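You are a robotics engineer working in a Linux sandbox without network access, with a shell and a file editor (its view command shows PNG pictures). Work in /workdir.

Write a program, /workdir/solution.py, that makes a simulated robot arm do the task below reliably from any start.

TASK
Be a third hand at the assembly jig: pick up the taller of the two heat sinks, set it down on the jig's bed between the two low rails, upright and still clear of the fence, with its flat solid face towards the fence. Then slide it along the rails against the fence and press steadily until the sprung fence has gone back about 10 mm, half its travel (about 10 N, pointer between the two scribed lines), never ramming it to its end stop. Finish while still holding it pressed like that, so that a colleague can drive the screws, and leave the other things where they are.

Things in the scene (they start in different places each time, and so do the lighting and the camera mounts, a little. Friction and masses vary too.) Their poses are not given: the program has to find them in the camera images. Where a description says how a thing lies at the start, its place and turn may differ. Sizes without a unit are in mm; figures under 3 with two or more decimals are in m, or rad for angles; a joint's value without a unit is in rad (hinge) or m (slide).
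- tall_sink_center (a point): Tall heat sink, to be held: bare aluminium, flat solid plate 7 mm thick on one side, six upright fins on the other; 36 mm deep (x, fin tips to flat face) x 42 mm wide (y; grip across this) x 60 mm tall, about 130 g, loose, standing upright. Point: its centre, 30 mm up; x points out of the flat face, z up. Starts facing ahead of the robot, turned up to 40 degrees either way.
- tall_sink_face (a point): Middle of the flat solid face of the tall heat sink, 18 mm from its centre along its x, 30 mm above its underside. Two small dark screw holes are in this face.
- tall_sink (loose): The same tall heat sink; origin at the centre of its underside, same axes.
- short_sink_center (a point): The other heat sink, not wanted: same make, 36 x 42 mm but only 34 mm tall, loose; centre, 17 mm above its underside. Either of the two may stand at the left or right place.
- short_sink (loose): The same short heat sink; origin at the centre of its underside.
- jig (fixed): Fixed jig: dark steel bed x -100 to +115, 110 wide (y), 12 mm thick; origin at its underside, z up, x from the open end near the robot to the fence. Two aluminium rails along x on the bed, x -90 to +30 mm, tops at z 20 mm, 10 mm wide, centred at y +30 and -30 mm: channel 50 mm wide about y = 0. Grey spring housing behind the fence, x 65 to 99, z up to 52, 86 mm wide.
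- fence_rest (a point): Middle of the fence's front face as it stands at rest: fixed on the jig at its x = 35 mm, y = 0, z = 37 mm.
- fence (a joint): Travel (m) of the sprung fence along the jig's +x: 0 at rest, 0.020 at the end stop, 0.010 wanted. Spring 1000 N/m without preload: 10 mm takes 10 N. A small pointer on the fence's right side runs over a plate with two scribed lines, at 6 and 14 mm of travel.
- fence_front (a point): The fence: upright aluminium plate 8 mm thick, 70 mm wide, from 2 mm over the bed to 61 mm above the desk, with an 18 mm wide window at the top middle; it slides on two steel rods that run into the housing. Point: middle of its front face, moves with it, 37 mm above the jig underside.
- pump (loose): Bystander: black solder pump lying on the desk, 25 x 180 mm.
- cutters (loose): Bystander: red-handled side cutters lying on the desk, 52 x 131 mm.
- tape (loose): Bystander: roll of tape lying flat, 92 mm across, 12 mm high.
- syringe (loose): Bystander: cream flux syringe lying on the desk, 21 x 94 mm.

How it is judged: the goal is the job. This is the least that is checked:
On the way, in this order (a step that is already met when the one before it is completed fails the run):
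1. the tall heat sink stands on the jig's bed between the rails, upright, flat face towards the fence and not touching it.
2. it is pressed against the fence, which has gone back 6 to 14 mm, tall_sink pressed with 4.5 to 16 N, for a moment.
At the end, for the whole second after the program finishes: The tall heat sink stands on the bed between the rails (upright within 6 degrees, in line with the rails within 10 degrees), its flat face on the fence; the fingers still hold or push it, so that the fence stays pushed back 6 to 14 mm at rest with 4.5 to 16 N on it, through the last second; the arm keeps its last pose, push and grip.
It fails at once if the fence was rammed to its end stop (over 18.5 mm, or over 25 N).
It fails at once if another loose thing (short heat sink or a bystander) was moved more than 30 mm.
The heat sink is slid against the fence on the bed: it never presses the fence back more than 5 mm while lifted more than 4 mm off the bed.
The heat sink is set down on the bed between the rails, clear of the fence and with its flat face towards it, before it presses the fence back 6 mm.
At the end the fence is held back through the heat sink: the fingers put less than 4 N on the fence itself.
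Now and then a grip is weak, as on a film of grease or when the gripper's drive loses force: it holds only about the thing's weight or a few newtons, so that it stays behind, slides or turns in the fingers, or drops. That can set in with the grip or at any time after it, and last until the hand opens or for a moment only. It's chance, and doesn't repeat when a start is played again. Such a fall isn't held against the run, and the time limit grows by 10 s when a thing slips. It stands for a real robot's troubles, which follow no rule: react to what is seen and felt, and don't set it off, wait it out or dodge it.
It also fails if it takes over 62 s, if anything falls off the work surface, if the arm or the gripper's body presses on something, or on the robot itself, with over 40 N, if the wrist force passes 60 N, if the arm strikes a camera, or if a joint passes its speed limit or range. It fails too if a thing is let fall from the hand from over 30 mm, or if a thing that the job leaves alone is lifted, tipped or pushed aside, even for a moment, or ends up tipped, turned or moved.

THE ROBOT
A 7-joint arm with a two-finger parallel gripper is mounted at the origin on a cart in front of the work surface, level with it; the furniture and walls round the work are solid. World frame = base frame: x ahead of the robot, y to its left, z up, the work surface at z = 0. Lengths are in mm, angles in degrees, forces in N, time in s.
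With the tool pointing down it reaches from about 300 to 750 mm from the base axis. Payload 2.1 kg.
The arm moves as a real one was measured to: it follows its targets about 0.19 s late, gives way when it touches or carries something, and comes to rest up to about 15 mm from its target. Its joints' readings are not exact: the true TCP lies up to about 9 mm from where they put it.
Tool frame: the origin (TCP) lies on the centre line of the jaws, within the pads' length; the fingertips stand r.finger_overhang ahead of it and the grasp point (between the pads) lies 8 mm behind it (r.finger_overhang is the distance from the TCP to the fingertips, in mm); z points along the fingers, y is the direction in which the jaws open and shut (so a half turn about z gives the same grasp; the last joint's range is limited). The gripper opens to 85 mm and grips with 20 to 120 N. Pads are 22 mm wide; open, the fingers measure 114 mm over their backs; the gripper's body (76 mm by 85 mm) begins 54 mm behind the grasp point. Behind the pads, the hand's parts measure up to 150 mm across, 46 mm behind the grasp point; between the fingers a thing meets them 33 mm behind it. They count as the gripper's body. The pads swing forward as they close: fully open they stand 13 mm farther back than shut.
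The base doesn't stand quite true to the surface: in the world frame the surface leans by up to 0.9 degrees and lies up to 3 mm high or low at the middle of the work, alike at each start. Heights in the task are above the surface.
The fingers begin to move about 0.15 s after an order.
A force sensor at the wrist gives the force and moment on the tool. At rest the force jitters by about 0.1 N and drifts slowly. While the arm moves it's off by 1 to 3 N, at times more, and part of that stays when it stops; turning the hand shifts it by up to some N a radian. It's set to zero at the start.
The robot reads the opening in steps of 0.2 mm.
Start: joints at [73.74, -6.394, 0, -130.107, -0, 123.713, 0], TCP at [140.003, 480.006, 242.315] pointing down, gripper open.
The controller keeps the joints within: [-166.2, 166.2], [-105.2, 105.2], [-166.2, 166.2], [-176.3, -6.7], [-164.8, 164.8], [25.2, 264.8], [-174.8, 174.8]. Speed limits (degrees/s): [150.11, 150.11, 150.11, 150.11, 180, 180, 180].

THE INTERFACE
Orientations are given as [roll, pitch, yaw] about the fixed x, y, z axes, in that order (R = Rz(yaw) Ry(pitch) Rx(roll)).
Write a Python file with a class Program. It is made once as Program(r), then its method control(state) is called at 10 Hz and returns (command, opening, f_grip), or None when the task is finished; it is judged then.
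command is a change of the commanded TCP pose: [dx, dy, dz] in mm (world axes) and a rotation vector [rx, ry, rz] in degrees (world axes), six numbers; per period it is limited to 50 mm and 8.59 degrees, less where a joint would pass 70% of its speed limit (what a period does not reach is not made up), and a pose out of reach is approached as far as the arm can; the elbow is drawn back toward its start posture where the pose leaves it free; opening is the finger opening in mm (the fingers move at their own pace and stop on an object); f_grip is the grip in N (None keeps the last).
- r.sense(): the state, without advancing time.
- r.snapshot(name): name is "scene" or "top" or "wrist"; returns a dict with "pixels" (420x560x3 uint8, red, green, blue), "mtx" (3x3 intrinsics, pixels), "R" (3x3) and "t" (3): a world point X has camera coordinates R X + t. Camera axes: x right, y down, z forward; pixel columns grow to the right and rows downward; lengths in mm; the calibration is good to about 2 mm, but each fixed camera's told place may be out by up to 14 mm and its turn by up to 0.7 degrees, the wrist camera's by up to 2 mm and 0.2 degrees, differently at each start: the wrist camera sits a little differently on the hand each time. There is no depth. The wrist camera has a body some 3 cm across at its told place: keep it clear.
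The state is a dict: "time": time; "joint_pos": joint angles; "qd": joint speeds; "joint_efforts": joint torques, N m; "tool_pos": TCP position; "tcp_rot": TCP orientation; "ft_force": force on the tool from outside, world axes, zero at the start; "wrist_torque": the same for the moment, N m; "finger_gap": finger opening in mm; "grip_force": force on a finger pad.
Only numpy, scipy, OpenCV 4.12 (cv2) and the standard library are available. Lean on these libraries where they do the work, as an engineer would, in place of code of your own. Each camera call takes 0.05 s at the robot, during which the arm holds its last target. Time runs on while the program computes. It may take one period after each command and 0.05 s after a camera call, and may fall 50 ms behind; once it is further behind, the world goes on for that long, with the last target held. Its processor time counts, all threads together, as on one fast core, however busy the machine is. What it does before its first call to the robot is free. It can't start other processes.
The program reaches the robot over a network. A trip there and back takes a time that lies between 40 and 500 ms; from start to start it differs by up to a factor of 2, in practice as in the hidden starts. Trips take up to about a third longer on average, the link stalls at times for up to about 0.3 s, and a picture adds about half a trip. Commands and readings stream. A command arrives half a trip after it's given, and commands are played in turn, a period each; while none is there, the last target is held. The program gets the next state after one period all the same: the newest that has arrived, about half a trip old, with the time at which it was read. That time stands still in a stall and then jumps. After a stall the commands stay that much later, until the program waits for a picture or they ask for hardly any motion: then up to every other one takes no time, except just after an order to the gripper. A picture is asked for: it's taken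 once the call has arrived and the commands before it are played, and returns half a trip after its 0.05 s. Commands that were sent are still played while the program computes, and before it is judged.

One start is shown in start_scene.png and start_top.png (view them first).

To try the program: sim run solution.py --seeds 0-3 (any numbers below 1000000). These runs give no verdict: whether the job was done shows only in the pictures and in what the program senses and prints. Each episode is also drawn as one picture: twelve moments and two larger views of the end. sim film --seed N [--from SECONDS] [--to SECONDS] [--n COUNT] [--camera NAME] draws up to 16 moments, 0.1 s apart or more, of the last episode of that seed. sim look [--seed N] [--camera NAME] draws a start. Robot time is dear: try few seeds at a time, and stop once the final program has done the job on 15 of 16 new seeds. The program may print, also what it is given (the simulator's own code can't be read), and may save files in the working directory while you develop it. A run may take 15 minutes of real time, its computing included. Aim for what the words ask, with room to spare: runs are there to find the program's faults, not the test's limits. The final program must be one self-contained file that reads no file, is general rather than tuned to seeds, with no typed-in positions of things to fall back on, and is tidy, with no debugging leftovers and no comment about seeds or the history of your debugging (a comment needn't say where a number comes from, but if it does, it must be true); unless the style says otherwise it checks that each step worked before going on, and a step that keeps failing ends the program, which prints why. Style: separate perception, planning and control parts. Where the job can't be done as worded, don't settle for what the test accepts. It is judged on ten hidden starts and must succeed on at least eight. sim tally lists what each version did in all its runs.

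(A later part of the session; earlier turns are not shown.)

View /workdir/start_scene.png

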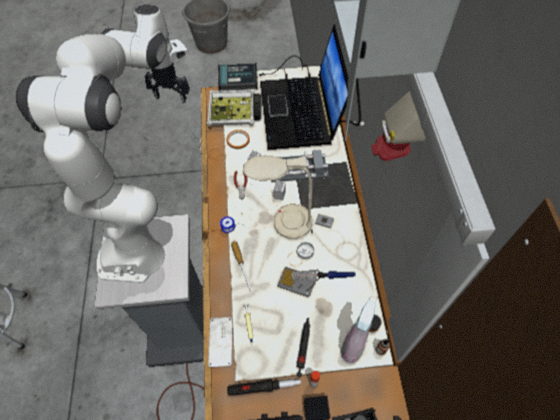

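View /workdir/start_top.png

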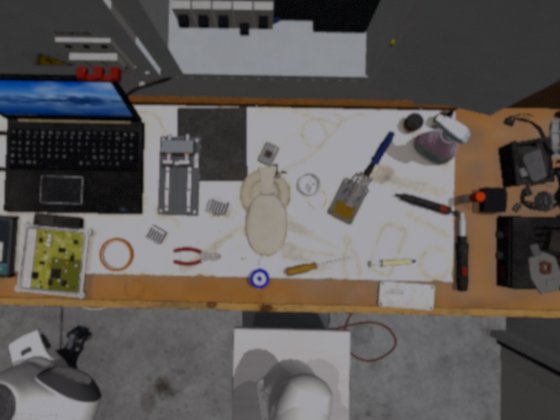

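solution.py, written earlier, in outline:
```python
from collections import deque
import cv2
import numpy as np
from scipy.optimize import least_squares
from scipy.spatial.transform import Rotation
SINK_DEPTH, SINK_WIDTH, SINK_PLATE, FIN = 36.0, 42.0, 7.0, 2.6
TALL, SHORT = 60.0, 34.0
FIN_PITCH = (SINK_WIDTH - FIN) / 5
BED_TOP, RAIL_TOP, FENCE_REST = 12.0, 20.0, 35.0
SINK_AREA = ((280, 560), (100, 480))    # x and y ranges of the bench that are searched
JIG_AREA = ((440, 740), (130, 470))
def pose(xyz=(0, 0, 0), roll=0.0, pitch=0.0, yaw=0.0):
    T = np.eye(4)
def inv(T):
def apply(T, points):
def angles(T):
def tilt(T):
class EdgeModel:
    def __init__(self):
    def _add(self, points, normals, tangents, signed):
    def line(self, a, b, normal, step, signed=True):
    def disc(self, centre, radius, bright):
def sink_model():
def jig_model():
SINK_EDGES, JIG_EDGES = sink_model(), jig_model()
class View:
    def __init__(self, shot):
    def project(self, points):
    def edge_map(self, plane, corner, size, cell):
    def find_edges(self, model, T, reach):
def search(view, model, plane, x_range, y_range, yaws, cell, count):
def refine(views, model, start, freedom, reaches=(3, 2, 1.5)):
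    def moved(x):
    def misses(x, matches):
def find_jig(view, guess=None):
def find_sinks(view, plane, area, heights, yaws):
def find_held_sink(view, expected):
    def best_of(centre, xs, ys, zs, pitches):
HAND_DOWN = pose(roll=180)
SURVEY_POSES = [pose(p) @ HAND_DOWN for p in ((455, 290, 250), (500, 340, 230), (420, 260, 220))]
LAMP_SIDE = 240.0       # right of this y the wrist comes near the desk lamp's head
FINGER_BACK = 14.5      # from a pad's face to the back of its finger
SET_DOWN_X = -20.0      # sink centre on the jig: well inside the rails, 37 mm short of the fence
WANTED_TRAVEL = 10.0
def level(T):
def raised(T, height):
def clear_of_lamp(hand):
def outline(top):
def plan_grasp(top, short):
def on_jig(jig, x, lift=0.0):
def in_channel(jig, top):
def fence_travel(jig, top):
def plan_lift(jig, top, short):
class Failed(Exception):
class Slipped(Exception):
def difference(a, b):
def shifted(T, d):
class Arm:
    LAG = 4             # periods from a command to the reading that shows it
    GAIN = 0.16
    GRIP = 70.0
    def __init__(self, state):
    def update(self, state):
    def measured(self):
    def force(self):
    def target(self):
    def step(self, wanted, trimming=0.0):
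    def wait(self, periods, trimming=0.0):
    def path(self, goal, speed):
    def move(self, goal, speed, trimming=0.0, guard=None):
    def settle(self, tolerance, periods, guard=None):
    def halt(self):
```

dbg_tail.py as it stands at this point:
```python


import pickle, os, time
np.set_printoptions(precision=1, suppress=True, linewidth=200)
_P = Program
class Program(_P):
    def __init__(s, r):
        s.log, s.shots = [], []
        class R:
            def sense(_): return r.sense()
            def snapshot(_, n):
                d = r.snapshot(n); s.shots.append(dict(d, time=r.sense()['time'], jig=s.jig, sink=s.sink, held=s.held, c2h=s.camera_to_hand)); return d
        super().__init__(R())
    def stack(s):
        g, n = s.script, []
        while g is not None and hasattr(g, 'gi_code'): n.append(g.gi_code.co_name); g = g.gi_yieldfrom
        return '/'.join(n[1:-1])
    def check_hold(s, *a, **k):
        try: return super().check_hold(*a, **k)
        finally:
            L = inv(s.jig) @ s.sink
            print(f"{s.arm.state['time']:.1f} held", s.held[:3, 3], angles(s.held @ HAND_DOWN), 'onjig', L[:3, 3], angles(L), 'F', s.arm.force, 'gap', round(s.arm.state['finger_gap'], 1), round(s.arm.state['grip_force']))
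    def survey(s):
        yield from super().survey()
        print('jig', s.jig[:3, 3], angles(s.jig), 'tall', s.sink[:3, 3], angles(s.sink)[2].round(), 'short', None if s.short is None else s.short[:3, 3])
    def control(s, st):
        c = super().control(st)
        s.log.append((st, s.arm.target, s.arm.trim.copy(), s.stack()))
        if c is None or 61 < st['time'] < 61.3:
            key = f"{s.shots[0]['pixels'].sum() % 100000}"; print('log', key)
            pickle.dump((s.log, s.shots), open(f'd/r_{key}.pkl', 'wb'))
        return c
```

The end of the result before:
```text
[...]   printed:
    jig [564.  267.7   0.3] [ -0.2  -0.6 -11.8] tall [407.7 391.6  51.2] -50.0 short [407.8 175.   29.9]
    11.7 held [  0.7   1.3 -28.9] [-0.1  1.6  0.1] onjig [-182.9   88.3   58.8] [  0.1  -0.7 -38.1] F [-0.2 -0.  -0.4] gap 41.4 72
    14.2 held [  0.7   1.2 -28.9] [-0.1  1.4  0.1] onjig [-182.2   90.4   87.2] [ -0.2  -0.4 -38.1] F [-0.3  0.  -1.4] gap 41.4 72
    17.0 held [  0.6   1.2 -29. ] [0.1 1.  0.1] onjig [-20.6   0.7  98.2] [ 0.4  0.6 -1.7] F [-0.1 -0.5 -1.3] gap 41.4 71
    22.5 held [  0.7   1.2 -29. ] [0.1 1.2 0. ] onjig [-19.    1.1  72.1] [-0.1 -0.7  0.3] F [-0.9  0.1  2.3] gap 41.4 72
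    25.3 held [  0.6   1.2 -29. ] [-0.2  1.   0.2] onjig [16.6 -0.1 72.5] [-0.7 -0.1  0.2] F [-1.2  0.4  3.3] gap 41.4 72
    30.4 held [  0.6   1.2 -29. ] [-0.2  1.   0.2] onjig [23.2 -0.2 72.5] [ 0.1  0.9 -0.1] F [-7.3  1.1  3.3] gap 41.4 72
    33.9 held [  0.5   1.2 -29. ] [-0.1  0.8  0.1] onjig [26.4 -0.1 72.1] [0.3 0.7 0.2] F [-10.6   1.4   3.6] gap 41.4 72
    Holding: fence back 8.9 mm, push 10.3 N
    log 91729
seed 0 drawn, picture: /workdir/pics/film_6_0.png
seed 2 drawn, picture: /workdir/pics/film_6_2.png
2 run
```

View /workdir/pics/film_6_2.png

```bash
cd /workdir; cat > lg.py <<'E'
import pickle,sys
from solution import *
np.set_printoptions(precision=1,suppress=True,linewidth=200,floatmode='fixed',sign=' ')
log,sh=pickle.load(open(f'd/r_{sys.argv[1]}.pkl','rb'))
a,b,n=[float(x) for x in sys.argv[2:5]]
f=lambda v:' '.join('%5.1f'%x for x in v)
for st,T,tr,k in log[::int(n)]:
    if a<=st['time']<=b: print('%.1f'%st['time'],f(T[:3,3]),'|e',f(difference(pose(st['tool_pos'],*st['tcp_rot']),T)),'|t',f(tr),'|F',f(st['ft_force']),'%.1f %d'%(st['finger_gap'],st['grip_force']),k)
E
cat > sh.py <<'E'
import pickle,sys
from solution import *
out=[]
for key in sys.argv[1:]:
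    log,sh=pickle.load(open(f'd/r_{key}.pkl','rb'))
    for s in sh:
        im=s['pixels'][...,::-1].copy(); cv2.putText(im,'%s %.1f'%(key,s['time']),(5,20),0,.6,(0,255,255),2); out.append(im)
while len(out)%4: out.append(0*out[0])
cv2.imwrite('a.png',np.vstack([np.hstack(out[i:i+4]) for i in range(0,len(out),4)]))
E
python3 lg.py 91729 6 40 2; python3 sh.py 9506 91729
```

View /workdir/a.png

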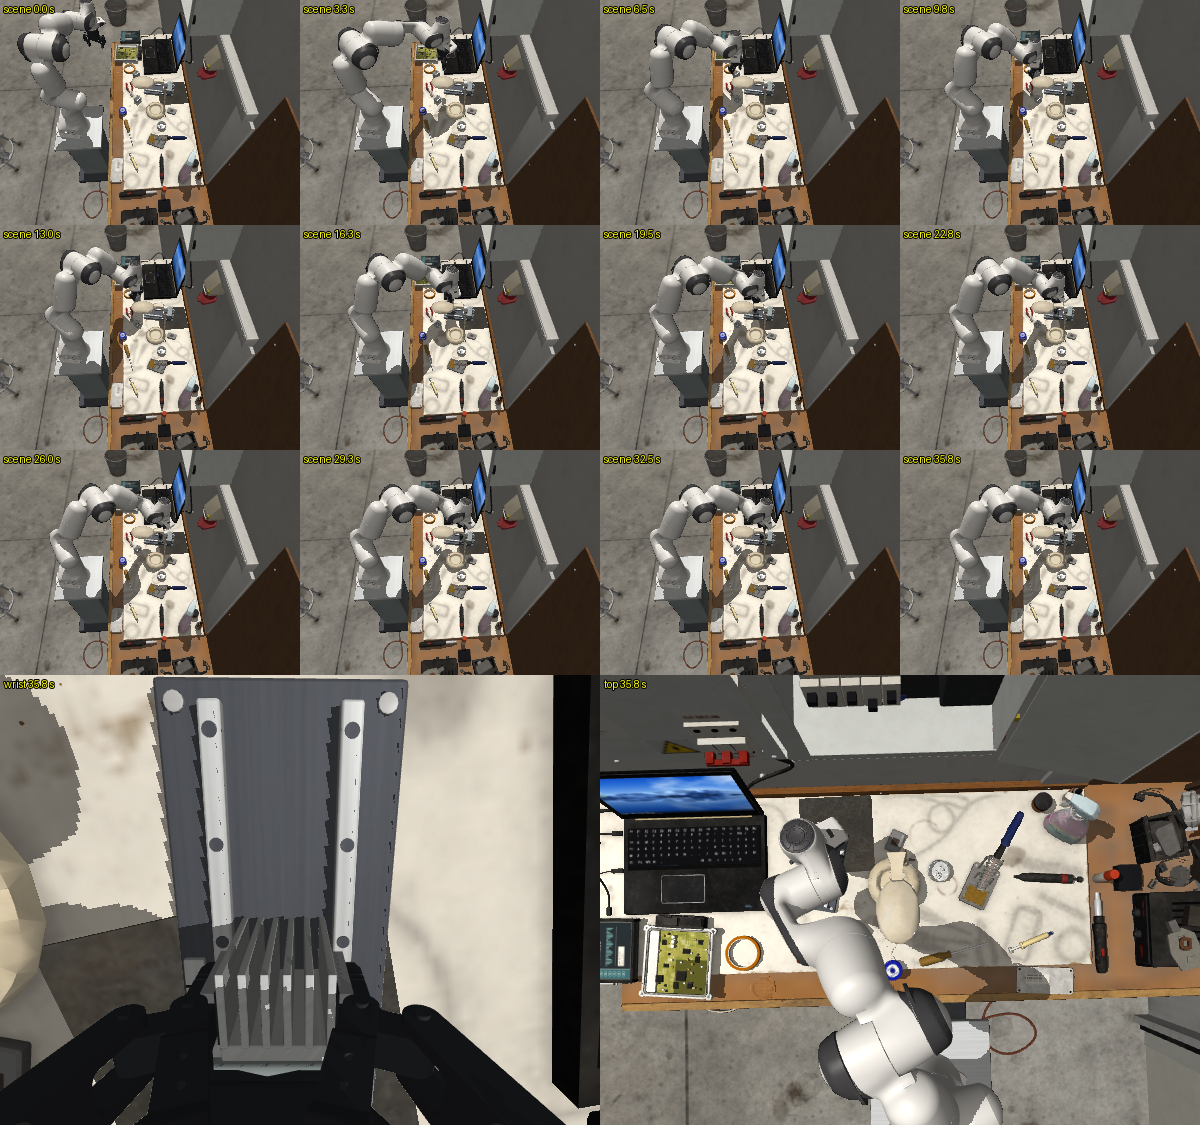

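```text
6.1 407.0 391.7  78.6 |e  -1.7  -9.3  -0.7  -1.3   0.3   0.9 |t   0.0   0.0   0.0   0.0   0.0   0.0 |F  -0.7  -0.1   0.1 64.0 0 grasp/move
6.6 403.3 392.1  75.7 |e   1.8  -8.3   2.8  -1.2   0.2   0.7 |t   0.0   0.0   0.0   0.0   0.0   0.0 |F  -0.4  -0.2   0.1 64.0 0 grasp/move
6.8 402.5 392.2  75.1 |e   2.2  -8.1   3.4  -1.2   0.2   0.6 |t   0.0   0.0   0.0   0.0   0.0   0.0 |F   0.1  -0.1  -0.1 64.0 0 grasp/settle/wait
7.0 402.5 392.2  75.1 |e   0.3  -6.3   2.6  -1.2   0.3   0.7 |t   0.0   0.0   0.0   0.0   0.0   0.0 |F   0.0  -0.1   0.2 64.0 0 grasp/settle/wait
7.2 402.5 392.2  75.1 |e  -1.3  -4.9   1.0  -1.2   0.4   0.7 |t   0.2   0.6  -0.2   0.2  -0.1  -0.1 |F  -0.3  -0.2   0.2 64.0 0 grasp/settle/wait
7.4 402.5 392.2  75.1 |e  -1.6  -4.6   0.6  -1.2   0.4   0.7 |t   0.7   1.9  -0.4   0.6  -0.2  -0.3 |F  -0.5  -0.1   0.1 64.0 0 grasp/settle/wait
7.6 402.5 392.2  75.1 |e  -1.4  -4.2   0.7  -1.1   0.4   0.6 |t   1.2   3.2  -0.6   0.9  -0.3  -0.5 |F  -0.2  -0.2   0.2 64.0 0 grasp/settle/wait
7.8 402.5 392.2  75.1 |e  -0.3  -2.9   0.8  -0.8   0.2   0.5 |t   1.4   4.2  -0.9   1.2  -0.4  -0.7 |F  -0.6  -0.1   0.2 64.0 0 grasp/settle/wait
8.0 402.5 392.2  74.4 |e   0.6  -1.7   1.3  -0.5  -0.0   0.3 |t   1.2   4.9  -1.0   1.4  -0.4  -0.8 |F  -0.5  -0.1   0.3 64.0 0 grasp/move
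8.2 402.5 392.2  69.0 |e   1.2  -0.6   6.3  -0.3  -0.1   0.2 |t   0.9   5.1  -1.0   1.5  -0.4  -0.9 |F  -0.3  -0.4   0.3 64.0 0 grasp/move
8.4 402.5 392.2  59.6 |e   1.5   0.3  15.2  -0.1  -0.2   0.1 |t   0.4   5.1  -1.0   1.5  -0.3  -0.9 |F  -0.2  -0.1   0.1 64.0 0 grasp/move
8.6 402.5 392.2  48.2 |e   1.2   0.5  23.5   0.0  -0.3   0.0 |t  -0.0   4.9  -1.0   1.5  -0.2  -0.9 |F   0.0  -0.2  -0.2 64.0 0 grasp/move
8.8 402.5 392.2  37.4 |e   0.6   0.3  26.6   0.1  -0.2  -0.0 |t  -0.3   4.8  -1.0   1.5  -0.1  -0.9 |F  -0.2  -0.2   0.8 64.0 0 grasp/move
9.0 402.5 392.2  29.8 |e  -0.1  -0.1  22.4   0.1  -0.1  -0.1 |t  -0.3   4.8  -1.0   1.5  -0.1  -0.9 |F  -1.2   0.0   0.3 64.0 0 grasp/move
9.2 402.5 392.2  27.1 |e  -0.8  -0.6  13.8   0.0  -0.0  -0.1 |t  -0.1   4.9  -1.0   1.5  -0.1  -0.9 |F   0.2   0.3  -0.6 64.0 0 grasp/move
9.4 402.5 392.2  27.1 |e  -1.4  -1.2   5.0  -0.0   0.0  -0.1 |t  -0.1   4.9  -1.0   1.5  -0.1  -0.9 |F  -0.2  -0.2   0.2 64.0 0 grasp/settle/wait
9.6 402.5 392.2  27.1 |e  -1.9  -1.6  -0.3  -0.0   0.1  -0.1 |t  -0.1   4.9  -1.0   1.5  -0.1  -0.9 |F  -0.2  -0.5  -0.2 64.0 0 grasp/settle/wait
9.8 402.5 392.2  27.1 |e  -1.9  -1.5  -1.0  -0.0   0.1  -0.1 |t   0.5   5.5  -0.7   1.5  -0.1  -0.8 |F  -0.3  -0.1   0.2 64.0 0 grasp/settle/wait
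10.0 402.5 392.2  27.1 |e  -1.9  -1.5  -1.0   0.0   0.1  -0.2 |t   1.2   5.9  -0.4   1.5  -0.1  -0.8 |F  -0.4   0.0   0.2 64.0 0 grasp/settle/wait
10.2 402.5 392.2  27.1 |e  -1.9  -1.4  -1.0   0.0   0.1  -0.2 |t   1.8   6.4  -0.1   1.5  -0.1  -0.7 |F  -0.5  -0.2   0.2 64.0 0 grasp/settle/wait
10.4 402.5 392.2  27.1 |e  -1.9  -1.3  -1.0   0.1   0.1  -0.2 |t   2.4   6.8   0.3   1.4  -0.2  -0.7 |F  -0.4  -0.1   0.1 64.0 0 grasp/settle/wait
10.6 402.5 392.2  27.1 |e  -1.8  -1.1  -0.9   0.1   0.1  -0.2 |t   3.0   7.1   0.6   1.4  -0.2  -0.6 |F  -0.4  -0.1   0.1 64.0 0 grasp/settle/wait
10.8 402.5 392.2  27.1 |e  -1.3  -0.5  -0.4   0.2   0.1  -0.2 |t   3.5   7.4   0.7   1.4  -0.2  -0.6 |F  -0.4  -0.2   0.2 64.0 0 grasp/settle/wait
11.0 402.5 392.2  27.1 |e  -0.7   0.1   0.1   0.2   0.0  -0.2 |t   3.5   7.4   0.7   1.4  -0.2  -0.6 |F  -0.1  -0.2   0.1 64.0 0 grasp/fingers/wait
11.2 402.5 392.2  27.1 |e  -0.3   0.5   0.5   0.3  -0.0  -0.2 |t   3.5   7.4   0.7   1.4  -0.2  -0.6 |F  -0.3  -0.2   0.1 64.0 0 grasp/fingers/wait
11.4 402.5 392.2  27.1 |e  -0.1   0.8   0.8   0.3  -0.1  -0.2 |t   3.5   7.4   0.7   1.4  -0.2  -0.6 |F  -0.4  -0.1   0.1 43.3 0 grasp/fingers/wait
11.6 402.5 392.2  27.1 |e   0.6   1.4   1.0   0.4  -0.1  -0.2 |t   3.5   7.4   0.7   1.4  -0.2  -0.6 |F  -0.1  -0.0  -0.6 41.4 71 grasp/fingers/wait
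12.2 402.5 392.2  30.5 |e   0.6   1.5  -2.4   0.4  -0.1  -0.2 |t   3.5   7.4   0.7   1.4  -0.2  -0.6 |F  -0.4  -0.2   0.9 41.4 71 carry/move
12.3 402.5 392.2  39.5 |e   0.6   1.5 -11.4   0.4  -0.1  -0.2 |t   3.5   7.4   0.7   1.4  -0.2  -0.6 |F  -0.4  -0.3   0.8 41.4 71 carry/move
12.5 402.5 392.2  50.6 |e   0.7   1.6 -22.5   0.4  -0.1  -0.2 |t   3.5   7.4   0.7   1.4  -0.2  -0.6 |F  -0.4  -0.3  -1.0 41.4 71 carry/move
12.7 402.5 392.2  59.6 |e   1.9   2.9 -30.3   0.5  -0.2  -0.2 |t   3.5   7.4   0.7   1.4  -0.2  -0.6 |F  -0.1  -0.1  -1.2 41.4 71 carry/move
12.9 402.5 392.2  63.1 |e   4.8   5.9 -27.5   1.0  -0.7  -0.2 |t   3.5   7.4   0.7   1.4  -0.2  -0.6 |F  -0.4   0.0  -1.2 41.4 71 carry/move
13.1 402.5 392.2  63.1 |e   5.8   7.1 -17.1   1.2  -0.8  -0.2 |t   3.5   7.4   0.7   1.4  -0.2  -0.6 |F   0.0   0.0  -0.8 41.4 71 carry/settle/wait
13.3 402.5 392.2  63.1 |e   6.2   7.6  -9.7   1.3  -0.8  -0.2 |t   3.5   7.4   0.7   1.4  -0.2  -0.6 |F  -0.2  -0.1  -1.4 41.4 71 carry/settle/wait
13.5 402.5 392.2  63.1 |e   6.1   7.5  -8.7   1.2  -0.8  -0.2 |t   2.2   6.1   2.0   1.0   0.0  -0.5 |F  -0.4  -0.0  -1.4 41.4 71 carry/settle/wait
13.7 402.5 392.2  63.1 |e   6.0   7.4  -8.8   1.2  -0.8  -0.2 |t   0.9   4.8   3.3   0.6   0.3  -0.5 |F  -0.4  -0.3  -1.5 41.4 71 carry/settle/wait
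13.9 402.5 392.2  63.1 |e   4.8   6.4  -9.3   1.0  -0.5  -0.2 |t  -0.4   3.5   4.6   0.2   0.5  -0.4 |F  -0.1  -0.0  -1.4 41.4 71 carry/settle/wait
14.1 402.5 392.2  63.1 |e   3.2   5.0  -8.9   0.7  -0.2  -0.2 |t  -1.5   2.2   5.8  -0.0   0.5  -0.3 |F  -0.1   0.1  -1.2 41.4 71 carry/settle/wait
14.6 405.6 389.6  63.1 |e  -2.4   5.6  -5.3   0.2   0.3  -1.0 |t  -1.5   2.2   5.8  -0.0   0.5  -0.3 |F  -0.4   0.3  -1.2 41.4 71 carry/move
14.8 414.7 381.9  63.3 |e -11.6  13.2  -5.3   0.2   0.3  -3.5 |t  -1.5   2.2   5.8  -0.0   0.5  -0.3 |F  -0.3  -0.0  -1.5 41.4 71 carry/move
15.0 428.9 369.9  63.7 |e -25.3  24.7  -5.6   0.1   0.2  -7.3 |t  -1.5   2.2   5.8  -0.0   0.5  -0.3 |F  -0.8  -0.0  -1.3 41.4 71 carry/move
15.2 447.0 354.6  64.1 |e -38.5  34.9  -6.0   0.0   0.1 -10.9 |t  -1.5   2.2   5.8  -0.0   0.5  -0.3 |F  -0.9   0.5  -1.2 41.4 71 carry/move
15.5 467.4 337.4  64.5 |e -44.6  38.1  -5.3   0.0   0.0 -12.8 |t  -1.5   2.2   5.8  -0.0   0.5  -0.3 |F  -1.0   0.0  -1.1 41.4 71 carry/move
15.7 488.2 319.8  65.0 |e -49.0  40.2  -3.2   0.0  -0.1 -14.2 |t  -1.5   2.2   5.8  -0.0   0.5  -0.3 |F   0.4   0.2  -1.0 41.4 71 carry/move
15.8 507.7 303.4  65.4 |e -49.7  38.5   0.2   0.1  -0.2 -14.2 |t  -1.5   2.2   5.8  -0.0   0.5  -0.3 |F  -0.6   0.5  -0.6 41.4 71 carry/move
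16.1 524.0 289.6  65.8 |e -46.2  33.8   2.7   0.2  -0.3 -13.1 |t  -1.5   2.2   5.8  -0.0   0.5  -0.3 |F  -0.2  -0.2  -1.0 41.4 71 carry/move
16.2 535.8 279.7  66.1 |e -40.0  28.0   2.9   0.2  -0.3 -11.4 |t  -1.5   2.2   5.8  -0.0   0.5  -0.3 |F   0.6  -1.1  -0.7 41.4 71 carry/move
16.4 541.9 274.5  66.2 |e -29.2  19.0   2.6   0.2  -0.3  -8.4 |t  -1.5   2.2   5.8  -0.0   0.5  -0.3 |F   0.0  -0.3  -1.4 41.4 71 carry/move
16.7 542.7 273.8  66.2 |e -14.3   7.0   2.5   0.2  -0.2  -4.4 |t  -1.5   2.2   5.8  -0.0   0.5  -0.3 |F   0.0  -0.4  -1.8 41.4 71 carry/wait
16.8 542.7 273.8  66.2 |e  -8.4   2.7   2.5   0.3  -0.2  -2.8 |t  -1.5   2.2   5.8  -0.0   0.5  -0.3 |F  -0.4  -0.7  -1.4 41.4 71 carry/wait
17.0 542.5 273.8  65.5 |e  -4.0   0.4   3.0   0.3  -0.1  -1.6 |t  -0.9   2.2   5.8  -0.1   0.6  -0.1 |F   0.1  -0.2  -1.4 41.4 71 carry/move
17.7 540.9 273.9  60.7 |e  -2.7   1.4   7.7   0.4   0.2  -1.5 |t   0.4   1.7   5.8  -0.2   0.6   0.3 |F  -0.3  -0.2  -1.4 41.4 71 carry/move
17.9 539.3 274.0  55.8 |e  -1.2   1.3  12.2   0.5   0.5  -1.5 |t   1.7   1.2   5.8  -0.3   0.6   0.7 |F  -0.4  -0.3  -1.2 41.4 71 carry/move
18.1 539.1 274.0  55.1 |e  -1.8   0.3  10.1   0.2   0.7  -1.0 |t   2.3   1.1   5.8  -0.3   0.6   0.9 |F  -0.2   0.2  -1.1 41.4 71 carry/settle/wait
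18.3 539.1 274.0  55.1 |e  -3.5  -1.2   5.4  -0.1   1.0  -0.5 |t   2.3   1.1   5.8  -0.3   0.6   0.9 |F   0.0  -0.2  -1.5 41.4 71 carry/settle/wait
18.5 539.1 274.0  55.1 |e  -4.3  -1.8   3.0  -0.3   1.2  -0.3 |t   3.0   1.4   5.4  -0.3   0.4   0.9 |F  -0.3   0.1  -1.8 41.4 71 carry/settle/wait
18.7 539.1 274.0  55.1 |e  -4.0  -1.7   3.2  -0.3   1.2  -0.2 |t   4.2   1.9   4.4  -0.2   0.1   1.0 |F  -0.0  -0.0  -1.1 41.4 71 carry/settle/wait
18.9 539.1 274.0  55.1 |e  -3.8  -1.6   3.3  -0.3   1.1  -0.2 |t   5.4   2.4   3.3  -0.1  -0.3   1.0 |F  -0.3  -0.1  -1.3 41.4 71 carry/settle/wait
19.0 539.1 274.0  55.1 |e  -3.8  -1.6   3.3  -0.3   1.1  -0.1 |t   6.1   2.7   2.8  -0.0  -0.5   1.0 |F  -0.2   0.0  -1.3 41.4 71 carry/settle/wait
19.3 539.1 274.0  55.1 |e  -2.8  -1.2   2.4  -0.2   0.9  -0.1 |t   7.0   3.1   2.0   0.1  -0.8   1.1 |F  -0.3  -0.2  -1.3 41.4 71 carry/settle/wait
19.5 539.1 274.0  55.1 |e  -1.6  -0.7   1.7  -0.1   0.7  -0.0 |t   7.7   3.4   1.3   0.1  -1.0   1.1 |F  -0.1  -0.2  -1.3 41.4 71 carry/settle/wait
19.7 539.1 274.0  54.8 |e  -0.3  -0.1   1.0  -0.0   0.4  -0.0 |t   7.9   3.5   1.1   0.1  -1.2   1.1 |F  -0.5  -0.3  -1.1 41.4 71 set_down/move
19.9 539.1 274.0  52.4 |e   0.8   0.3   2.6   0.1   0.1   0.0 |t   7.7   3.4   1.1   0.1  -1.2   1.1 |F  -0.3  -0.0  -1.4 41.4 71 set_down/move
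20.1 539.2 274.0  48.6 |e   1.4   0.6   5.9   0.1  -0.0   0.1 |t   7.3   3.2   1.1   0.1  -1.3   1.1 |F  -0.3  -0.2  -1.3 41.4 71 set_down/move
20.3 539.2 274.0  44.8 |e   1.6   0.9   8.5   0.2  -0.1   0.1 |t   6.8   3.0   1.1  -0.0  -1.2   1.0 |F  -0.2  -0.5  -1.1 41.4 71 set_down/move
20.5 539.3 274.0  42.4 |e   1.4   1.1   7.6   0.2  -0.1   0.1 |t   6.2   2.7   1.1  -0.1  -1.2   1.0 |F  -0.2  -0.1  -1.6 41.4 71 set_down/move
20.7 539.3 273.9  42.1 |e   1.0   1.2   4.0   0.1  -0.1   0.2 |t   5.9   2.3   0.6  -0.1  -1.2   0.9 |F   0.0   0.1  -1.4 41.4 71 set_down/wait
20.9 539.3 273.9  42.1 |e   0.5   1.1   0.3   0.1   0.0   0.2 |t   5.6   2.0  -0.4  -0.1  -1.2   0.9 |F  -0.1  -0.2  -1.2 41.4 71 set_down/wait
21.1 539.3 273.9  42.1 |e   0.4   1.1  -0.7   0.1   0.0   0.2 |t   5.5   1.6  -1.4  -0.2  -1.2   0.8 |F  -0.5  -0.3  -0.3 41.4 71 set_down/wait
21.3 539.3 273.9  42.1 |e   0.4   1.1  -0.7   0.1   0.0   0.2 |t   5.4   1.3  -2.4  -0.2  -1.2   0.8 |F  -0.4  -0.0  -0.4 41.4 71 set_down/wait
21.5 539.3 273.9  42.1 |e   0.4   1.1  -0.7   0.1   0.0   0.2 |t   5.3   0.9  -3.4  -0.2  -1.2   0.7 |F  -0.5   0.0   0.2 41.4 71 set_down/wait
21.7 539.3 273.9  42.1 |e   0.5   1.1  -0.7   0.1  -0.0   0.2 |t   5.1   0.6  -4.4  -0.3  -1.2   0.7 |F  -0.6   0.1   0.8 41.4 71 set_down/wait
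21.9 539.3 273.9  42.1 |e   0.6   1.0  -0.7   0.1  -0.0   0.2 |t   4.9   0.2  -5.4  -0.3  -1.2   0.6 |F  -0.7  -0.1   1.2 41.4 71 set_down/wait
22.1 539.3 273.9  42.1 |e   0.7   1.0  -0.7   0.1  -0.1   0.2 |t   4.7  -0.1  -5.6  -0.3  -1.2   0.5 |F  -0.9   0.0   1.9 41.4 71 set_down/slide
22.3 539.3 273.9  42.1 |e   0.8   1.0  -0.8   0.1  -0.1   0.2 |t   4.5  -0.4  -5.7  -0.3  -1.2   0.5 |F  -0.9   0.1   2.3 41.4 71 set_down/slide
22.5 539.5 273.9  42.1 |e   0.6   1.0  -0.8   0.0  -0.1   0.2 |t   4.2  -0.7  -5.7  -0.3  -1.1   0.4 |F  -0.9   0.1   2.3 41.4 71 press/slide
23.1 541.2 273.6  42.1 |e  -0.9   1.2  -0.7   0.0  -0.1   0.2 |t   3.9  -1.0  -5.8  -0.4  -1.1   0.3 |F  -0.9   0.1   2.4 41.4 71 press/slide
23.3 544.4 272.9  42.0 |e  -4.1   1.8  -0.7  -0.0  -0.2   0.2 |t   3.6  -1.2  -5.8  -0.4  -1.1   0.3 |F  -0.7   0.4   2.4 41.4 71 press/slide
23.5 548.8 272.0  41.9 |e  -8.0   2.0  -0.6  -0.1  -0.3   0.2 |t   3.3  -1.3  -5.9  -0.4  -1.0   0.2 |F  -0.7   0.3   2.6 41.4 71 press/slide
23.7 553.9 270.9  41.8 |e -12.4   1.6  -0.5  -0.2  -0.4   0.0 |t   3.5  -1.2  -5.9  -0.4  -0.9   0.2 |F  -0.5   0.5   2.5 41.4 71 press/slide
23.9 559.1 269.8  41.7 |e -15.7   1.4  -0.3  -0.2  -0.6  -0.1 |t   4.4  -0.8  -5.9  -0.3  -0.8   0.2 |F  -1.6  -0.3   2.9 41.4 71 press/slide
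24.1 563.9 268.9  41.6 |e -15.7   1.5  -0.1  -0.3  -1.0  -0.3 |t   5.4  -0.4  -5.8  -0.3  -0.6   0.3 |F  -1.0   0.0   3.1 41.4 71 press/slide
24.3 567.7 268.1  41.5 |e -13.0   2.4   0.1  -0.2  -1.4  -0.4 |t   6.1  -0.4  -5.7  -0.2  -0.3   0.5 |F  -1.5  -0.6   3.3 41.4 71 press/slide
24.5 570.2 267.5  41.5 |e  -7.8   2.1   0.3  -0.1  -1.6  -0.3 |t   6.0  -0.5  -5.6  -0.2   0.2   0.6 |F  -1.5  -0.4   3.8 41.4 71 press/slide
24.7 571.1 267.4  41.5 |e  -2.9   0.8   0.2  -0.3  -1.4  -0.2 |t   5.4  -0.4  -5.5  -0.1   0.6   0.7 |F  -1.4  -0.4   3.1 41.4 71 press/slide
24.9 571.1 267.4  41.5 |e   1.1  -0.6   0.1  -0.4  -1.1   0.0 |t   4.5  -0.2  -5.4  -0.0   1.0   0.7 |F  -1.1   0.3   3.3 41.4 71 press/slide
25.1 571.1 267.4  41.5 |e   2.7  -1.3  -0.0  -0.6  -0.8   0.1 |t   3.5   0.2  -5.3   0.2   1.3   0.6 |F  -1.4   0.3   3.3 41.4 71 press/slide
25.3 571.2 267.3  41.5 |e   3.3  -1.6  -0.1  -0.7  -0.5   0.3 |t   2.5   0.8  -5.2   0.4   1.5   0.6 |F  -1.1   0.4   3.2 41.4 71 press/slide
26.0 571.8 267.2  41.4 |e   2.7  -1.6  -0.1  -0.5  -0.2   0.2 |t   1.4   1.3  -5.1   0.5   1.6   0.5 |F  -0.8   0.0   3.2 41.4 71 press/slide
26.2 573.1 266.8  41.4 |e   1.4  -1.3  -0.0  -0.4  -0.2   0.2 |t   0.3   1.9  -5.0   0.7   1.6   0.4 |F  -0.7  -0.2   3.4 41.4 71 press/slide
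26.4 574.8 266.4  41.3 |e  -0.2  -0.9   0.1  -0.3  -0.1   0.1 |t  -0.8   2.4  -4.9   0.8   1.7   0.4 |F  -0.7  -0.3   3.5 41.4 71 press/slide
26.6 576.9 265.9  41.2 |e  -2.2  -0.4   0.2  -0.2   0.1   0.0 |t  -1.2   2.7  -4.8   0.8   1.7   0.4 |F  -0.8  -0.6   3.5 41.4 71 press/slide
26.8 579.0 265.3  41.2 |e  -4.3   0.1   0.3  -0.2   0.2  -0.0 |t  -1.5   3.1  -4.7   0.9   1.7   0.4 |F  -0.8  -0.5   3.5 41.4 71 press/slide
27.0 581.0 264.8  41.1 |e  -6.3   0.6   0.4  -0.1   0.3  -0.0 |t  -1.3   3.4  -4.6   0.9   1.7   0.4 |F  -1.5  -0.3   3.3 41.4 71 press/slide
27.2 582.8 264.4  41.0 |e  -7.7   1.0   0.5  -0.1   0.4  -0.1 |t  -0.6   3.5  -4.5   0.9   1.6   0.4 |F  -1.8  -0.3   3.4 41.4 71 press/slide
27.4 584.0 264.1  41.0 |e  -8.3   1.3   0.6  -0.1   0.5  -0.1 |t   0.7   3.5  -4.3   0.9   1.5   0.4 |F  -2.7  -0.1   3.5 41.4 71 press/slide
27.6 584.7 263.9  41.0 |e  -8.3   1.4   0.7  -0.1   0.6  -0.1 |t   1.9   3.3  -4.2   0.9   1.3   0.4 |F  -3.1  -0.4   3.7 41.4 71 press/slide
27.8 584.8 263.9  41.0 |e  -7.6   1.4   0.7  -0.1   0.7  -0.1 |t   3.2   2.9  -4.0   0.9   1.1   0.5 |F  -3.9  -0.1   4.1 41.4 71 press/slide
28.0 584.8 263.9  41.0 |e  -6.9   1.4   0.7  -0.1   0.7  -0.1 |t   4.5   2.5  -3.8   1.0   0.9   0.5 |F  -4.5   0.0   4.3 41.4 71 press/slide
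28.2 584.8 263.9  41.0 |e  -6.5   1.4   0.7  -0.1   0.7  -0.1 |t   5.8   2.1  -3.5   1.0   0.7   0.5 |F  -5.0  -0.1   4.1 41.4 71 press/slide
28.4 584.8 263.9  41.0 |e  -6.3   1.3   0.7  -0.0   0.7  -0.1 |t   7.1   1.7  -3.3   1.0   0.5   0.5 |F  -5.2   0.2   4.2 41.4 71 press/slide
28.6 584.8 263.9  41.0 |e  -6.1   1.2   0.7  -0.0   0.7  -0.0 |t   8.3   1.3  -3.0   1.0   0.2   0.5 |F  -5.3   0.3   3.9 41.4 71 press/slide
28.8 584.8 263.9  41.0 |e  -5.8   1.2   0.7  -0.0   0.7  -0.0 |t   9.6   0.9  -2.9   1.0   0.0   0.5 |F  -5.3   0.5   3.8 41.4 71 press/slide
29.0 584.8 263.9  41.0 |e  -5.6   1.1   0.8  -0.0   0.6  -0.0 |t  10.9   0.6  -2.7   1.0  -0.2   0.5 |F  -5.5   0.7   3.7 41.4 71 press/slide
29.2 584.8 263.9  41.0 |e  -5.3   1.1   0.8  -0.0   0.6  -0.0 |t  12.2   0.2  -2.5   1.0  -0.4   0.6 |F  -5.9   0.7   3.6 41.4 71 press/slide
29.4 584.8 263.9  41.0 |e  -5.1   1.0   0.8  -0.0   0.6  -0.0 |t  13.5  -0.1  -2.4   1.0  -0.6   0.6 |F  -6.1   0.8   3.5 41.4 71 press/slide
29.6 584.8 263.9  41.0 |e  -4.8   0.9   0.8  -0.0   0.6  -0.0 |t  14.7  -0.4  -2.3   1.0  -0.8   0.6 |F  -6.4   1.0   3.4 41.4 71 press/slide
29.8 584.8 263.9  41.0 |e  -4.6   0.9   0.8  -0.0   0.6  -0.0 |t  15.4  -0.6  -2.2   1.0  -0.9   0.6 |F  -6.7   1.0   3.4 41.4 71 press/wait
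30.0 584.8 263.9  41.0 |e  -4.2   0.8   0.8   0.0   0.6  -0.0 |t  15.4  -0.6  -2.2   1.0  -0.9   0.6 |F  -7.0   0.9   3.3 41.4 71 press/wait
30.2 584.8 263.9  41.0 |e  -4.0   0.8   0.8   0.0   0.6  -0.1 |t  15.4  -0.6  -2.2   1.0  -0.9   0.6 |F  -7.3   1.1   3.3 41.4 71 press/wait
30.4 584.8 263.9  41.0 |e  -4.1   0.8   0.7   0.1   0.6  -0.1 |t  16.0  -0.7  -2.2   1.0  -1.0   0.6 |F  -7.3   1.1   3.3 41.4 71 press/slide
31.2 585.1 263.8  41.3 |e  -4.3   0.9   0.5   0.3   0.9  -0.1 |t  17.3  -0.9  -2.1   1.0  -1.1   0.6 |F  -7.3   1.1   3.3 41.4 71 press/slide
31.4 585.1 263.8  41.3 |e  -4.3   0.9   0.5   0.3   0.9  -0.1 |t  18.6  -1.2  -2.0   1.0  -1.3   0.6 |F  -7.2   1.1   3.2 41.4 71 press/slide
31.6 585.1 263.8  41.3 |e  -4.2   0.9   0.5   0.3   0.9  -0.1 |t  19.8  -1.5  -1.9   1.0  -1.5   0.6 |F  -7.3   0.7   2.9 41.4 71 press/slide
31.8 585.1 263.8  41.3 |e  -4.0   0.8   0.5   0.3   0.9  -0.1 |t  21.1  -1.7  -1.9   0.9  -1.8   0.6 |F  -7.4   0.6   2.9 41.4 71 press/slide
32.0 585.1 263.8  41.3 |e  -3.7   0.8   0.5   0.3   0.9  -0.1 |t  22.3  -2.0  -1.8   0.8  -2.1   0.7 |F  -7.9   0.6   3.1 41.4 71 press/slide
32.2 585.1 263.8  41.3 |e  -3.4   0.8   0.5   0.4   0.8  -0.1 |t  23.4  -2.2  -1.8   0.6  -2.4   0.7 |F  -8.1   0.2   3.2 41.4 71 press/slide
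32.4 585.1 263.8  41.3 |e  -2.9   0.8   0.5   0.4   0.7  -0.1 |t  24.4  -2.5  -1.7   0.5  -2.6   0.7 |F  -8.5   0.1   3.2 41.4 71 press/slide
32.6 585.1 263.8  41.3 |e  -2.5   0.8   0.5   0.4   0.6  -0.1 |t  25.2  -2.7  -1.6   0.4  -2.8   0.8 |F  -9.0   0.0   3.5 41.4 71 press/slide
32.8 585.1 263.8  41.3 |e  -2.1   0.8   0.5   0.4   0.6  -0.1 |t  25.9  -3.0  -1.4   0.2  -3.0   0.8 |F  -9.4   0.2   3.5 41.4 71 press/slide
33.0 585.1 263.8  41.3 |e  -1.8   0.7   0.5   0.4   0.5  -0.0 |t  26.5  -3.2  -1.3   0.1  -3.2   0.8 |F  -9.8   0.5   3.7 41.4 71 press/slide
33.2 585.1 263.8  41.3 |e  -1.5   0.6   0.5   0.3   0.4   0.1 |t  27.0  -3.4  -1.2  -0.0  -3.3   0.8 |F  -9.9   0.7   3.3 41.4 71 press/slide
33.4 585.1 263.8  41.3 |e  -1.2   0.4   0.5   0.3   0.3   0.2 |t  27.0  -3.4  -1.2  -0.0  -3.3   0.8 |F -10.3   1.3   3.5 41.4 71 press/wait
33.6 585.1 263.8  41.3 |e  -1.0   0.4   0.5   0.3   0.3   0.2 |t  27.0  -3.4  -1.2  -0.0  -3.3   0.8 |F -10.6   1.4   3.7 41.4 71 press/wait
33.8 585.1 263.8  41.3 |e  -0.9   0.4   0.5   0.2   0.3   0.3 |t  27.0  -3.4  -1.2  -0.0  -3.3   0.8 |F -10.6   1.3   3.7 41.4 71 press/wait
```

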